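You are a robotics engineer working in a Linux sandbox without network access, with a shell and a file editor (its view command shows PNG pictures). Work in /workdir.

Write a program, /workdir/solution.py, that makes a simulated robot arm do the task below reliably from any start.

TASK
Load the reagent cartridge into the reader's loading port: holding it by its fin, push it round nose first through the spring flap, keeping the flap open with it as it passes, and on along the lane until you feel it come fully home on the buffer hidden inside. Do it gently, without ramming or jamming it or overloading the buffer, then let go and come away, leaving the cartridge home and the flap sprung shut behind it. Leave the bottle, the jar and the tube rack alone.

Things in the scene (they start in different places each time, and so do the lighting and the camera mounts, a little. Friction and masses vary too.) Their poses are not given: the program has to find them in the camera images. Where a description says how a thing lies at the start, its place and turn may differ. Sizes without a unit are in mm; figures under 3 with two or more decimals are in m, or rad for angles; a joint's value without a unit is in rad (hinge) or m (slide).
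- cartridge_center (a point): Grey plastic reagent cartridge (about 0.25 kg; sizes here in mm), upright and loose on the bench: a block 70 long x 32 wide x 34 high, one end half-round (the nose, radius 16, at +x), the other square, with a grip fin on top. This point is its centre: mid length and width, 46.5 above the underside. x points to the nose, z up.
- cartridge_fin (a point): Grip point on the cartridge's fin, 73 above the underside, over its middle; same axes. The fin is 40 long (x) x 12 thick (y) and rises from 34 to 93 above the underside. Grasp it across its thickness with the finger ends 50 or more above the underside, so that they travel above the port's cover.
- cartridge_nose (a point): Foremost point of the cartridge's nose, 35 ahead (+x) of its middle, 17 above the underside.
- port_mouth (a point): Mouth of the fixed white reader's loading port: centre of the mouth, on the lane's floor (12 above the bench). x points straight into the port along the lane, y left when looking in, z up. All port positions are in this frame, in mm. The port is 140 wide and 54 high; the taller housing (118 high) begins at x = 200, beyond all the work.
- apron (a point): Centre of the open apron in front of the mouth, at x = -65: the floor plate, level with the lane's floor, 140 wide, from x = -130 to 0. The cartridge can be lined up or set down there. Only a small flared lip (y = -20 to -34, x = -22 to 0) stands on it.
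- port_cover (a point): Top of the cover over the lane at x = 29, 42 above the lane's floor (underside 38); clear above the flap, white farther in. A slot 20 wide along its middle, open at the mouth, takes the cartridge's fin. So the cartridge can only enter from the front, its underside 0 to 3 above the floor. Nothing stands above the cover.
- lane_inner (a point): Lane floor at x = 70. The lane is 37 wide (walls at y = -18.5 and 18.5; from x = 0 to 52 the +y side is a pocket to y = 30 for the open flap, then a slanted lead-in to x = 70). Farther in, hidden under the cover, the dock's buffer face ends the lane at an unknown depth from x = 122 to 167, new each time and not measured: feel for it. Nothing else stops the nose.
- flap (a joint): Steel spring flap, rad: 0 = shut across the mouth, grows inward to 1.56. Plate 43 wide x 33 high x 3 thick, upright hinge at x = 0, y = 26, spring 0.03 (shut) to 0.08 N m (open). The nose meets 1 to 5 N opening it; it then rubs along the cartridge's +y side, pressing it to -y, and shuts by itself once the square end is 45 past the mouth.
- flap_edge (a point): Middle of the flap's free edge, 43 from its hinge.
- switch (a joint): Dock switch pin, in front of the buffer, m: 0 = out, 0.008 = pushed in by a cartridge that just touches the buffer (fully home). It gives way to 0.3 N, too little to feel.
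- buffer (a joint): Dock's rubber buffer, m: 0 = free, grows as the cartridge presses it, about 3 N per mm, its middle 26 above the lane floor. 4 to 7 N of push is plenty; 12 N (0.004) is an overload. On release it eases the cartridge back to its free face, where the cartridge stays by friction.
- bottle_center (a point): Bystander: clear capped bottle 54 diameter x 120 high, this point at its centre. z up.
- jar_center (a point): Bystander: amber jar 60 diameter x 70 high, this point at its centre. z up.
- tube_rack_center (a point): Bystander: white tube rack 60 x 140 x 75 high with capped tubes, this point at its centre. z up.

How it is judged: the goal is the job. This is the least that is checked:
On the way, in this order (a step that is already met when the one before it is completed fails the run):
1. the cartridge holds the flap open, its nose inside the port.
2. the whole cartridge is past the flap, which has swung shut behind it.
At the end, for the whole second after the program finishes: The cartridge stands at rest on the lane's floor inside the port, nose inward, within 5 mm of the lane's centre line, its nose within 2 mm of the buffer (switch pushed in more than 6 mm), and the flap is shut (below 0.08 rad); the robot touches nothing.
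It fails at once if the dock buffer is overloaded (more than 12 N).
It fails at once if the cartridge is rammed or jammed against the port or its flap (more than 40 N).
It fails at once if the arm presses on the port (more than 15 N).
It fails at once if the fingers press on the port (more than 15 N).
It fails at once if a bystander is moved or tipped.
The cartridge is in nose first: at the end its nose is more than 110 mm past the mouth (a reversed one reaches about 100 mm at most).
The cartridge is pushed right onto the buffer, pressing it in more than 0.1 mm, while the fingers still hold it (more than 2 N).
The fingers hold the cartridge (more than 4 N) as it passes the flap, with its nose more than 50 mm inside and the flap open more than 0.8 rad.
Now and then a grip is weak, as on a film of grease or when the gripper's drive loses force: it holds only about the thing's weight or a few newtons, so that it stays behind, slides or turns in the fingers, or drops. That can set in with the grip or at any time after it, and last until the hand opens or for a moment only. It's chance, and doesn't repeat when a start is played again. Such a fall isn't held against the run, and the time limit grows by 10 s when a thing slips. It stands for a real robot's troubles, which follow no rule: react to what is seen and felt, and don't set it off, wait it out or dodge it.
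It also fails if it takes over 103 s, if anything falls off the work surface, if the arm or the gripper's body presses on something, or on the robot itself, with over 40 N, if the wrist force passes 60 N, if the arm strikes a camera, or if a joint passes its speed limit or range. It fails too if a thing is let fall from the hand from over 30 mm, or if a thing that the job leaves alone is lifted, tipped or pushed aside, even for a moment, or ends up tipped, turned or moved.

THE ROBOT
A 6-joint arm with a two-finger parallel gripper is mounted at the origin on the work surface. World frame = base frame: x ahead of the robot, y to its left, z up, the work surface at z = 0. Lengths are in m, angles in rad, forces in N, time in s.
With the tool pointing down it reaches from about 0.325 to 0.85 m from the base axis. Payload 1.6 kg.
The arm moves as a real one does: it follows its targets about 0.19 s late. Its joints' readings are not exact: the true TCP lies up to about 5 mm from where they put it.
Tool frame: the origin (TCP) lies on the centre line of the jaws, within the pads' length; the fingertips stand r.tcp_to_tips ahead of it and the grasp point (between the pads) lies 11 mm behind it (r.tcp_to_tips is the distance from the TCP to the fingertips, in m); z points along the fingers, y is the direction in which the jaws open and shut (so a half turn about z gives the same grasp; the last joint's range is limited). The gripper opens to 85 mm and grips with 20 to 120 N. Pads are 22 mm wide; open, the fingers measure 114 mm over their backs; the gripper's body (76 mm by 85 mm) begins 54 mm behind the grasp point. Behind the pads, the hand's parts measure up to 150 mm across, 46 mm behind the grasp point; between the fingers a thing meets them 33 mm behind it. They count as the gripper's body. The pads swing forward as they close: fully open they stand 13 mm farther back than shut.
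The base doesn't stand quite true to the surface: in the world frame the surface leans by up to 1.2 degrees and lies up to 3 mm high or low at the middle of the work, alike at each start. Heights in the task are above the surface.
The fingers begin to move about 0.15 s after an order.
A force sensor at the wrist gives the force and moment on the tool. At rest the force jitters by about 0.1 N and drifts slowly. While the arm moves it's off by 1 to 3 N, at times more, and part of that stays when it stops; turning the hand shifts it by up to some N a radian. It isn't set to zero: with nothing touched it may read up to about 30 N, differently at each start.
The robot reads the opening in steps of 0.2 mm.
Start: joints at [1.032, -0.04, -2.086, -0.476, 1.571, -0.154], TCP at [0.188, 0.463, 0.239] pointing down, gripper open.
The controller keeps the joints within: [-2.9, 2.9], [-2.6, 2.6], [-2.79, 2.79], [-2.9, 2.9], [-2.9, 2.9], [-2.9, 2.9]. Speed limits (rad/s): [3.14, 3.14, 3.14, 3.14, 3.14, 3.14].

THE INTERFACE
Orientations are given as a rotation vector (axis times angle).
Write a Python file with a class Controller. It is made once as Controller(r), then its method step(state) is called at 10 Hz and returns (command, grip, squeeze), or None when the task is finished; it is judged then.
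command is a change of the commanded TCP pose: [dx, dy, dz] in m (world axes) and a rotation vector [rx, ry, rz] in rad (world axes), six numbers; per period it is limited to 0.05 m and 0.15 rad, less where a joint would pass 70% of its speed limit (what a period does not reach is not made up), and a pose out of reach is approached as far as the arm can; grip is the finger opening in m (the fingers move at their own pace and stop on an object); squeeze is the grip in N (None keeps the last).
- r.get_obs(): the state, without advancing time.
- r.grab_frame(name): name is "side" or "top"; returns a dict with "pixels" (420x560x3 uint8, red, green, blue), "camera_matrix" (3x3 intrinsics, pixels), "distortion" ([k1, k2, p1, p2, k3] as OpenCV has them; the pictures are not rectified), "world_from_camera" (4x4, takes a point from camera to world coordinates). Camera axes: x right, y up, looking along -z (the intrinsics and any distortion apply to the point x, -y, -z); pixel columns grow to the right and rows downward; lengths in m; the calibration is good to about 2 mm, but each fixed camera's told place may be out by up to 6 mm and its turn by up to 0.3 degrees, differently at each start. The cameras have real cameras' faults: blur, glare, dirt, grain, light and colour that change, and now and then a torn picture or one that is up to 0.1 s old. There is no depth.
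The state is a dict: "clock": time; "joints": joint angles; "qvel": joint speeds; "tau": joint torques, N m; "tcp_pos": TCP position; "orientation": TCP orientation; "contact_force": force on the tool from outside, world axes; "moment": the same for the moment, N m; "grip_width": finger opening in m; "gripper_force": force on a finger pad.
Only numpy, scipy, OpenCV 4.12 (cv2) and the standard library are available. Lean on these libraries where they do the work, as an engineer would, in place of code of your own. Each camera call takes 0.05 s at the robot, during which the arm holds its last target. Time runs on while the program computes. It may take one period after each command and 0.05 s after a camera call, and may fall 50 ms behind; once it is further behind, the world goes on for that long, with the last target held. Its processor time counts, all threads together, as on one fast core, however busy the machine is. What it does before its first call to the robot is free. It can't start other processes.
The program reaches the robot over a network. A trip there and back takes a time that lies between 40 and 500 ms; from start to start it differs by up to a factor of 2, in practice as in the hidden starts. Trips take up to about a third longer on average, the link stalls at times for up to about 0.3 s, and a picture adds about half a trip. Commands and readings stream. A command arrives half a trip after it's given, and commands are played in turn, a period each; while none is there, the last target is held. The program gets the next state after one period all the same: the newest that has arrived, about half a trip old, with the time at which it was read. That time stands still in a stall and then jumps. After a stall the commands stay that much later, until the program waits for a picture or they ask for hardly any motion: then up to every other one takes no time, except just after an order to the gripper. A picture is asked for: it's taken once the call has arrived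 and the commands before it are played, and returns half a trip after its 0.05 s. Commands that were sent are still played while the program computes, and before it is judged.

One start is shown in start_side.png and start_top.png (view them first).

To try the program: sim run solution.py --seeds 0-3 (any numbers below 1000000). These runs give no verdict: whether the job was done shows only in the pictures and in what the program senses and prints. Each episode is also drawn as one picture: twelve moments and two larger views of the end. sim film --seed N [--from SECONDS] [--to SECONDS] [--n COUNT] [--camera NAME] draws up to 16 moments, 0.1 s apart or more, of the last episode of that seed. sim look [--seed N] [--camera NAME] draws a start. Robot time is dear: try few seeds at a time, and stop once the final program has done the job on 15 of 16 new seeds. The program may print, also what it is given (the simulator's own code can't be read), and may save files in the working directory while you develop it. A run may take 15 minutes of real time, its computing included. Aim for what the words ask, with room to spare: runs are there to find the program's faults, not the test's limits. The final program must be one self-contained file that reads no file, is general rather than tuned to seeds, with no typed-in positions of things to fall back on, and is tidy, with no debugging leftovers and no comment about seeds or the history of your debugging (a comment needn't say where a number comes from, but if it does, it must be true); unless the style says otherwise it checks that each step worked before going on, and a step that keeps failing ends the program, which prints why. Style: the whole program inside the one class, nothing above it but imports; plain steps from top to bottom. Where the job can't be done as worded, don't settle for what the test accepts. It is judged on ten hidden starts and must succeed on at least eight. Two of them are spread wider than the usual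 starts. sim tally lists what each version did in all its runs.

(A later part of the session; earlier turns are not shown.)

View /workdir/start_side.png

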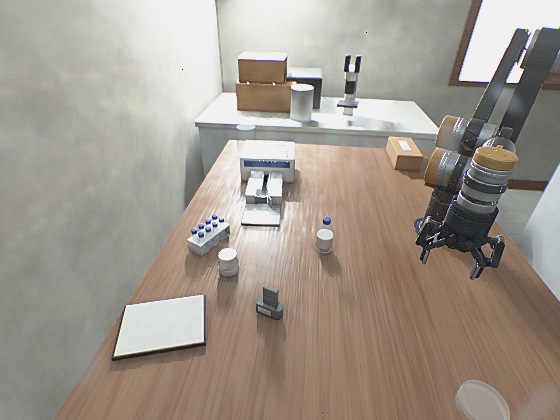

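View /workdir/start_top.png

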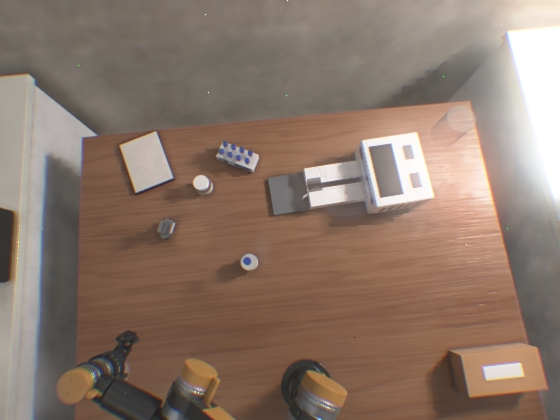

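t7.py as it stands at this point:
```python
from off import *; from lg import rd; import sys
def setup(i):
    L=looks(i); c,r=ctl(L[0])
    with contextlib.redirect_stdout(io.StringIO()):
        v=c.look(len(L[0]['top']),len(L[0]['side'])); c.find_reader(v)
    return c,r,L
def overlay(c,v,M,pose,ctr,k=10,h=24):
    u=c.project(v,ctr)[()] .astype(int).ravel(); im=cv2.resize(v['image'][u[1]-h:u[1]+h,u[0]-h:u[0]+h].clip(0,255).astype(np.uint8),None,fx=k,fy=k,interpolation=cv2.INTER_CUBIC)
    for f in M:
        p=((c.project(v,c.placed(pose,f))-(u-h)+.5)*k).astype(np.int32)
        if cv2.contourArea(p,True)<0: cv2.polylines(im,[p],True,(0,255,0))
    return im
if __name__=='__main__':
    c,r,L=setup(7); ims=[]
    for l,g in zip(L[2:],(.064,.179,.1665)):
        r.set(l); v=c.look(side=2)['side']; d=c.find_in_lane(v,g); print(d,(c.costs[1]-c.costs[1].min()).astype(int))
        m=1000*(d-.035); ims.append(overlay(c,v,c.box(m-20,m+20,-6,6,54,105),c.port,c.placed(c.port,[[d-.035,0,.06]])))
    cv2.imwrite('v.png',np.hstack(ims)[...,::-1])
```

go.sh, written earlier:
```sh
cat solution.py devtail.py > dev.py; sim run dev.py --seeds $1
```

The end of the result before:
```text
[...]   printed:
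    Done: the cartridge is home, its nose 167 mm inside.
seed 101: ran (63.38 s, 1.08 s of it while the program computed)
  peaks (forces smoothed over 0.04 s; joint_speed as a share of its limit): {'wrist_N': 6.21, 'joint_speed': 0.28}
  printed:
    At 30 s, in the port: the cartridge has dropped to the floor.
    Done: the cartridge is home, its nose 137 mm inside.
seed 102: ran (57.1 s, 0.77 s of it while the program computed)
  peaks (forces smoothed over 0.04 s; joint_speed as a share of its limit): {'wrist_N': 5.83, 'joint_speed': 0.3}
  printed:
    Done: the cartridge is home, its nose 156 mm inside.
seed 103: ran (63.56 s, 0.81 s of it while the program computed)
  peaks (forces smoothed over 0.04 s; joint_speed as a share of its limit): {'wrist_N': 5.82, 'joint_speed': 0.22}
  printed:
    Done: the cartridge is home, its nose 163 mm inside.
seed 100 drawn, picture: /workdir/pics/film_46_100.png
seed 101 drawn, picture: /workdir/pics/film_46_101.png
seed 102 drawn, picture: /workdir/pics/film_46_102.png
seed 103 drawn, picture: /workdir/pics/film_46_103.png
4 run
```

```bash
cd /workdir; sim run solution.py --seeds 104-109 | grep -v "drawn\|printed"; sim run solution.py --seeds 110-115 | grep -v "drawn\|printed"; sim tally | tail -12; ls pics | grep _11
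```

```text
seed 104: ran (52.48 s, 1.71 s of it while the program computed)
  peaks (forces smoothed over 0.04 s; joint_speed as a share of its limit): {'wrist_N': 5.69, 'joint_speed': 0.24}
    Done: the cartridge is home, its nose 142 mm inside.
seed 105: ran (58.03 s, 1.04 s of it while the program computed)
  peaks (forces smoothed over 0.04 s; joint_speed as a share of its limit): {'wrist_N': 5.83, 'joint_speed': 0.25}
    Done: the cartridge is home, its nose 141 mm inside.
seed 106: ran (67.27 s, 1.45 s of it while the program computed)
  peaks (forces smoothed over 0.04 s; joint_speed as a share of its limit): {'wrist_N': 5.71, 'joint_speed': 0.43}
    Done: the cartridge is home, its nose 167 mm inside.
seed 107: ran (53.93 s, 1.24 s of it while the program computed)
  peaks (forces smoothed over 0.04 s; joint_speed as a share of its limit): {'wrist_N': 6.02, 'joint_speed': 0.35}
    Done: the cartridge is home, its nose 146 mm inside.
seed 108: ran (68.82 s, 1.14 s of it while the program computed)
  peaks (forces smoothed over 0.04 s; joint_speed as a share of its limit): {'wrist_N': 5.69, 'joint_speed': 0.32}
    At 17 s, on the way to the apron: the cartridge has run into something.
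    Done: the cartridge is home, its nose 136 mm inside.
seed 109: ran (79.42 s, 1.16 s of it while the program computed)
  peaks (forces smoothed over 0.04 s; joint_speed as a share of its limit): {'wrist_N': 5.79, 'joint_speed': 0.23}
    At 14 s, on the way to the apron: the grip has lost its force.
    At 42 s, in the port: the cartridge has dropped to the floor.
    Done: the cartridge is home, its nose 151 mm inside.
6 run
seed 110: ran (54.86 s, 1.23 s of it while the program computed)
  peaks (forces smoothed over 0.04 s; joint_speed as a share of its limit): {'wrist_N': 5.76, 'joint_speed': 0.26}
    Done: the cartridge is home, its nose 137 mm inside.
seed 111: ran (82.2 s, 2.04 s of it while the program computed)
  peaks (forces smoothed over 0.04 s; joint_speed as a share of its limit): {'wrist_N': 6.0, 'joint_speed': 0.31}
    At 26 s, on the way to the apron: the cartridge is the wrong way round.
    Done: the cartridge is home, its nose 159 mm inside.
seed 112: ran (52.3 s, 1.28 s of it while the program computed)
  peaks (forces smoothed over 0.04 s; joint_speed as a share of its limit): {'wrist_N': 6.11, 'joint_speed': 0.32}
    Done: the cartridge is home, its nose 128 mm inside.
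seed 113: ran (53.85 s, 0.86 s of it while the program computed)
  peaks (forces smoothed over 0.04 s; joint_speed as a share of its limit): {'wrist_N': 5.68, 'joint_speed': 0.26}
    Done: the cartridge is home, its nose 144 mm inside.
seed 114: ran (56.88 s, 0.79 s of it while the program computed)
  peaks (forces smoothed over 0.04 s; joint_speed as a share of its limit): {'wrist_N': 5.59, 'joint_speed': 0.27}
    Done: the cartridge is home, its nose 152 mm inside.
seed 115: ran (46.65 s, 0.93 s of it while the program computed)
  peaks (forces smoothed over 0.04 s; joint_speed as a share of its limit): {'wrist_N': 5.45, 'joint_speed': 0.37}
    Done: the cartridge is home, its nose 124 mm inside.
6 run
version 2, probe.py: 12 runs, on seeds 2-13; peak wrist force 0 N, highest fall 0 mm, largest shift of a thing to be left alone 0 mm
version 3, touch.py: 1 runs, on seeds 0; peak wrist force 60 N, highest fall 0 mm, largest shift of a thing to be left alone 0 mm
version 4, touch.py: 1 runs, on seeds 0; peak wrist force 32 N, highest fall 0 mm, largest shift of a thing to be left alone 0 mm
version 5, touch.py: 1 runs, on seeds 0; peak wrist force 38 N, highest fall 0 mm, largest shift of a thing to be left alone 0 mm
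version 6, touch.py: 1 runs, on seeds 1; peak wrist force 25 N, highest fall 0 mm, largest shift of a thing to be left alone 0 mm
version 7, dev.py: 1 runs, on seeds 0; peak wrist force 14 N, highest fall 1 mm, largest shift of a thing to be left alone 0 mm
version 8, dev.py: 3 runs, on seeds 0-2; peak wrist force 6 N, highest fall 1 mm, largest shift of a thing to be left alone 0 mm
version 9, dev.py: 4 runs, on seeds 3-6; peak wrist force 18 N, highest fall 1 mm, largest shift of a thing to be left alone 0 mm
version 10, dev.py: 4 runs, on seeds 7-10; peak wrist force 10 N, highest fall 1 mm, largest shift of a thing to be left alone 0 mm
version 11, dev.py: 4 runs, on seeds 11-14; peak wrist force 6 N, highest fall 1 mm, largest shift of a thing to be left alone 0 mm
version 12, dev.py: 8 runs, on seeds 15-22; peak wrist force 16 N, highest fall 6 mm, largest shift of a thing to be left alone 0 mm
version 13, solution.py as it stands: 16 runs, on seeds 100-115; peak wrist force 6 N, highest fall 3 mm, largest shift of a thing to be left alone 0 mm
film_58_110.png
film_58_111.png
film_58_112.png
film_58_113.png
film_58_114.png
film_58_115.png
```

```bash
cd /workdir; sim film --seed 111 --from 0 --to 48 --n 4 --camera side; sh go.sh 111 | grep -v drawn; sh go.sh 101 | grep -v drawn; sh go.sh 20 | grep -v drawn; ls runs | tail -3
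```

```text
picture: /workdir/pics/part_2_111.png
seed 111: ran (82.27 s, 1.42 s of it while the program computed)
  peaks (forces smoothed over 0.04 s; joint_speed as a share of its limit): {'wrist_N': 6.33, 'joint_speed': 0.31}
  printed:
    runs/r024.pkl None
    bench [0.5776 0.284  0.0809] 0.06597677364929527
    apron [-0.0609  0.0025] evidence -0.17
    At 25 s, on the way to the apron: the cartridge is the wrong way round.
    bench None 0.16799697876189976
    apron [-0.0639  0.0028] evidence 0.49
    apron [-0.052   0.0022] evidence 0.66
    push [-6.5798  0.212  -0.7816]
    lane: hand 0.1592 seen 0.1562
    Done: the cartridge is home, its nose 159 mm inside.
1 run
seed 101: ran (51.68 s, 1.12 s of it while the program computed)
  peaks (forces smoothed over 0.04 s; joint_speed as a share of its limit): {'wrist_N': 6.03, 'joint_speed': 0.28}
  printed:
    runs/r025.pkl None
    bench [0.5382 0.1956 1.5833] 0.3076837359233277
    apron [-0.0663 -0.0002] evidence 0.38
    push [-5.9563  0.0158 -1.5579]
    lane: hand 0.1369 seen 0.1359
    Done: the cartridge is home, its nose 137 mm inside.
1 run
seed 20: ran (54.48 s, 1.14 s of it while the program computed)
  peaks (forces smoothed over 0.04 s; joint_speed as a share of its limit): {'wrist_N': 6.03, 'joint_speed': 0.31}
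  printed:
    runs/r026.pkl None
    bench [0.5092 0.1486 2.9281] 0.46251842946845667
    apron [-0.0587  0.0028] evidence 0.60
    push [-5.6593  0.0638 -0.4326]
    lane: hand 0.1433 seen 0.1423
    Done: the cartridge is home, its nose 143 mm inside.
1 run
r024.pkl
r025.pkl
r026.pkl
```

```bash
cd /workdir; cat > t12.py <<'E'
from t7 import *
c,r,L=setup(24); rows=[]
def crop(v,ctr,h=20,k=9):
    return overlay(c,v,[],None,np.array([ctr]),k=k,h=h)
r.set(L[0]); v=c.look(3,3); ims=[crop(v[n],[.5776,.284,.04]) for n in('top','side')]
for k in (1,3):
    r.set(L[k]); v=c.look(side=3)['side']; ims.append(np.clip(crop(v,[*c.from_port([-.06,0]),.04])*1.3,0,255).astype(np.uint8))
cv2.imwrite('v.png',np.hstack(ims)[...,::-1])
E
python3 t12.py
```

View /workdir/v.png

View /workdir/pics/film_58_111.png

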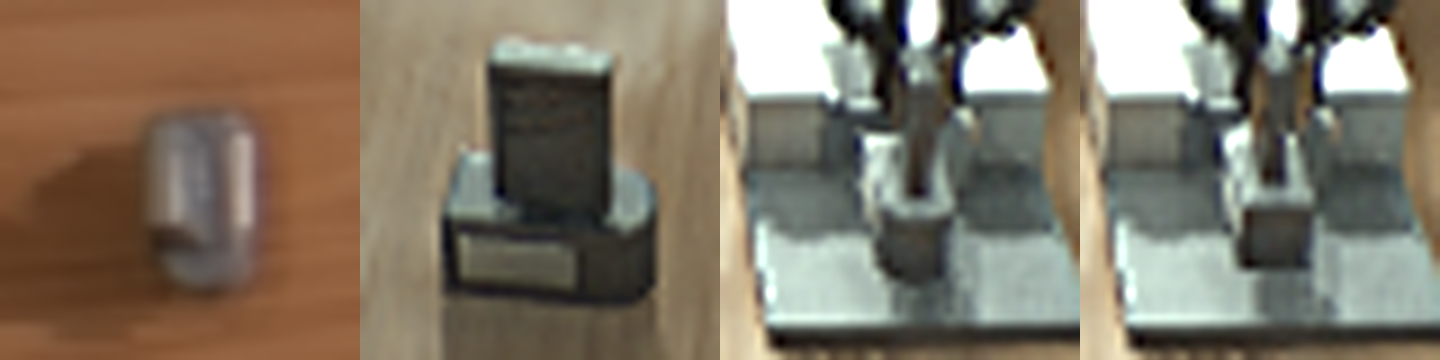

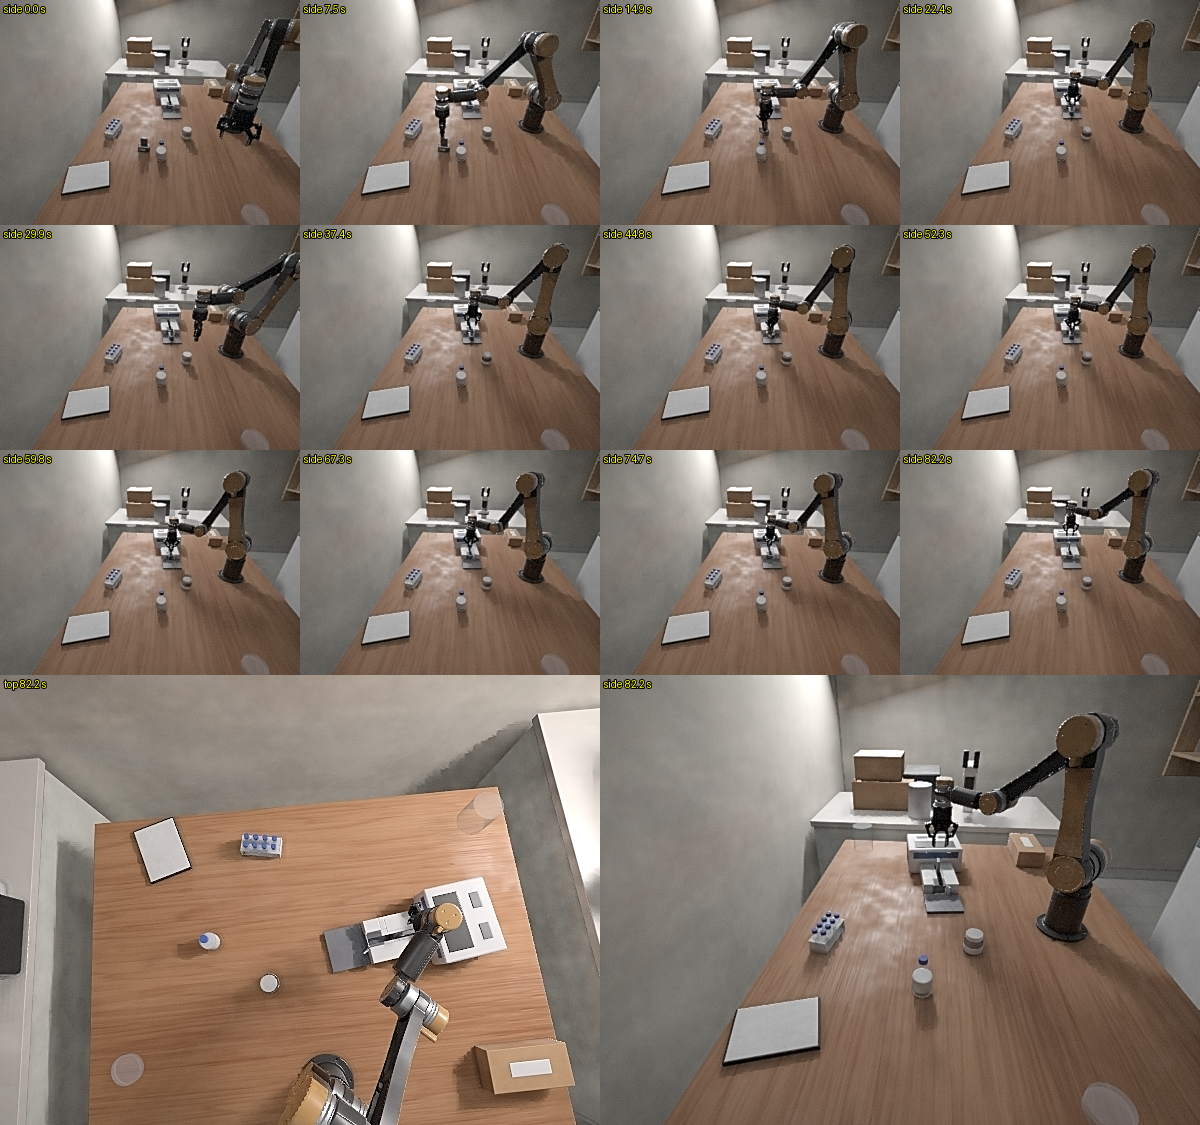

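```bash
cd /workdir; python3 -c "
import cv2,glob,numpy as np
ims=[]
for s in range(100,116):
    f=sorted(glob.glob('pics/film_*_%d.png'%s),key=lambda n:int(n.split('_')[1]))[0]
    a=cv2.resize(cv2.imread(f)[790:950,840:1000],None,fx=2.8,fy=2.8,interpolation=cv2.INTER_CUBIC); cv2.putText(a,str(s),(5,20),0,.7,(0,255,255),2); ims.append(a)
cv2.imwrite('v.png',np.vstack([np.hstack(ims[i:i+4]) for i in range(0,16,4)]))"; grep -n "print\|debug\|open(" solution.py; sim tally | tail -3
```

View /workdir/v.png

```text
75:            print(f"Stopped: {reason}.")
106:                print(f"At {self.state['clock']:.0f} s, on the way to the apron: {trouble}.")
126:                print(f"At {self.state['clock']:.0f} s, in the port: {trouble}.")
134:                print(f"Done: the cartridge is home, its nose {1000 * depth:.0f} mm inside.")
version 12, dev.py: 8 runs, on seeds 15-22; peak wrist force 16 N, highest fall 6 mm, largest shift of a thing to be left alone 0 mm
version 13, solution.py as it stands: 16 runs, on seeds 100-115; peak wrist force 6 N, highest fall 3 mm, largest shift of a thing to be left alone 0 mm
version 14, dev.py: 3 runs, on seeds 20,101,111; peak wrist force 6 N, highest fall 1 mm, largest shift of a thing to be left alone 0 mm
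```

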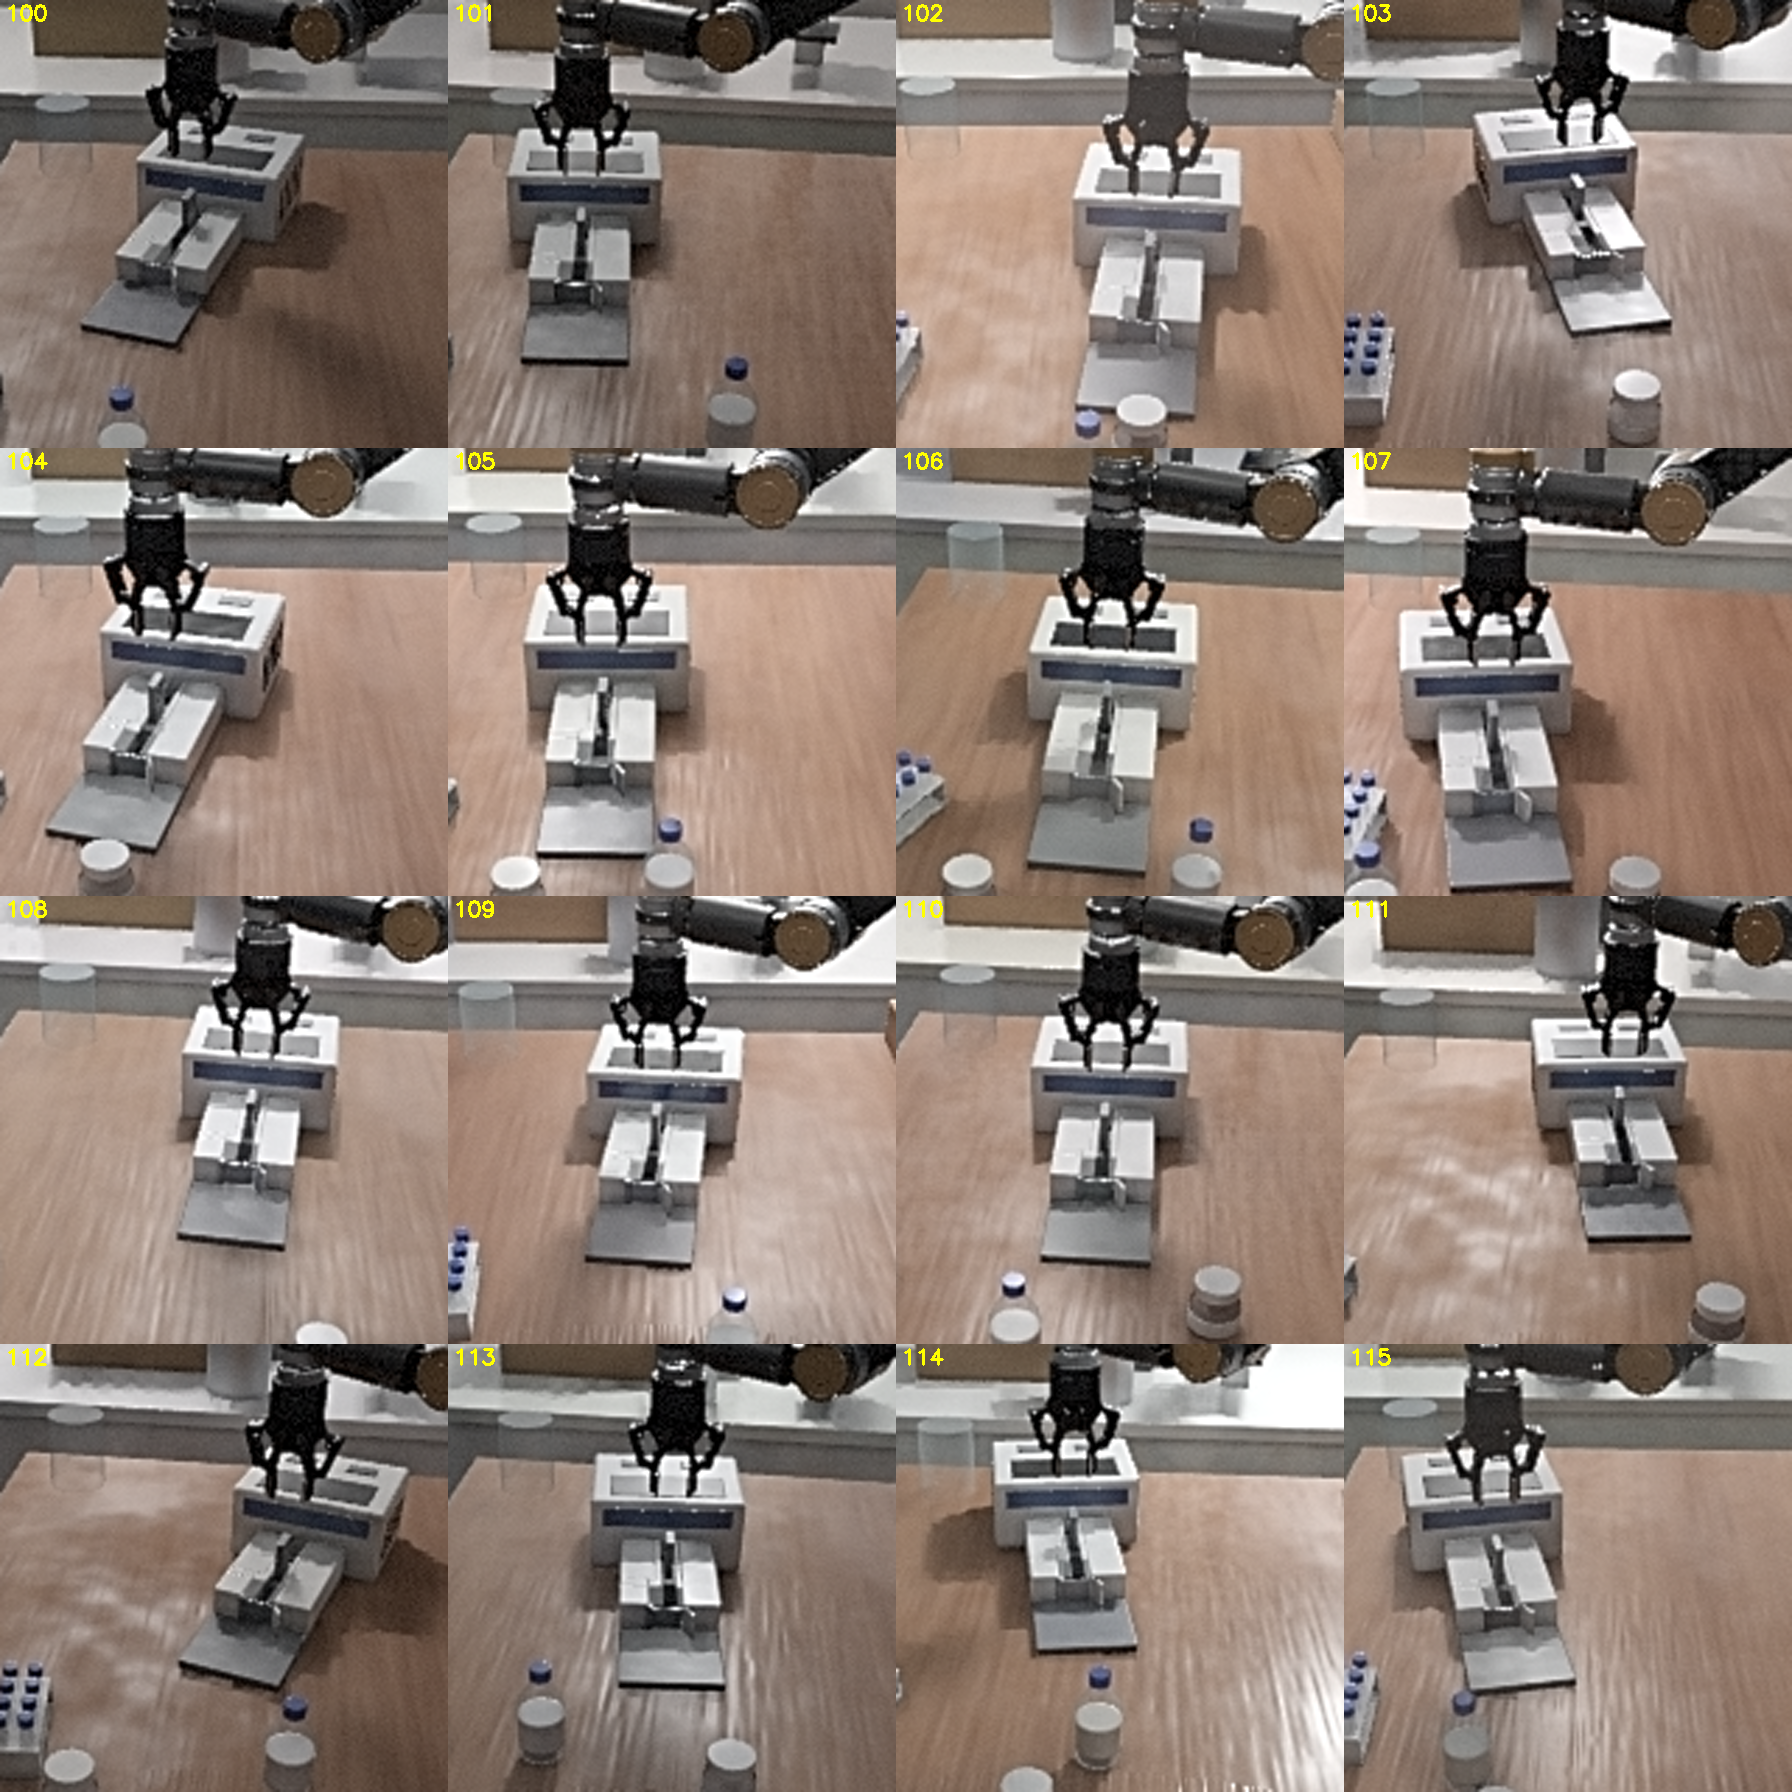

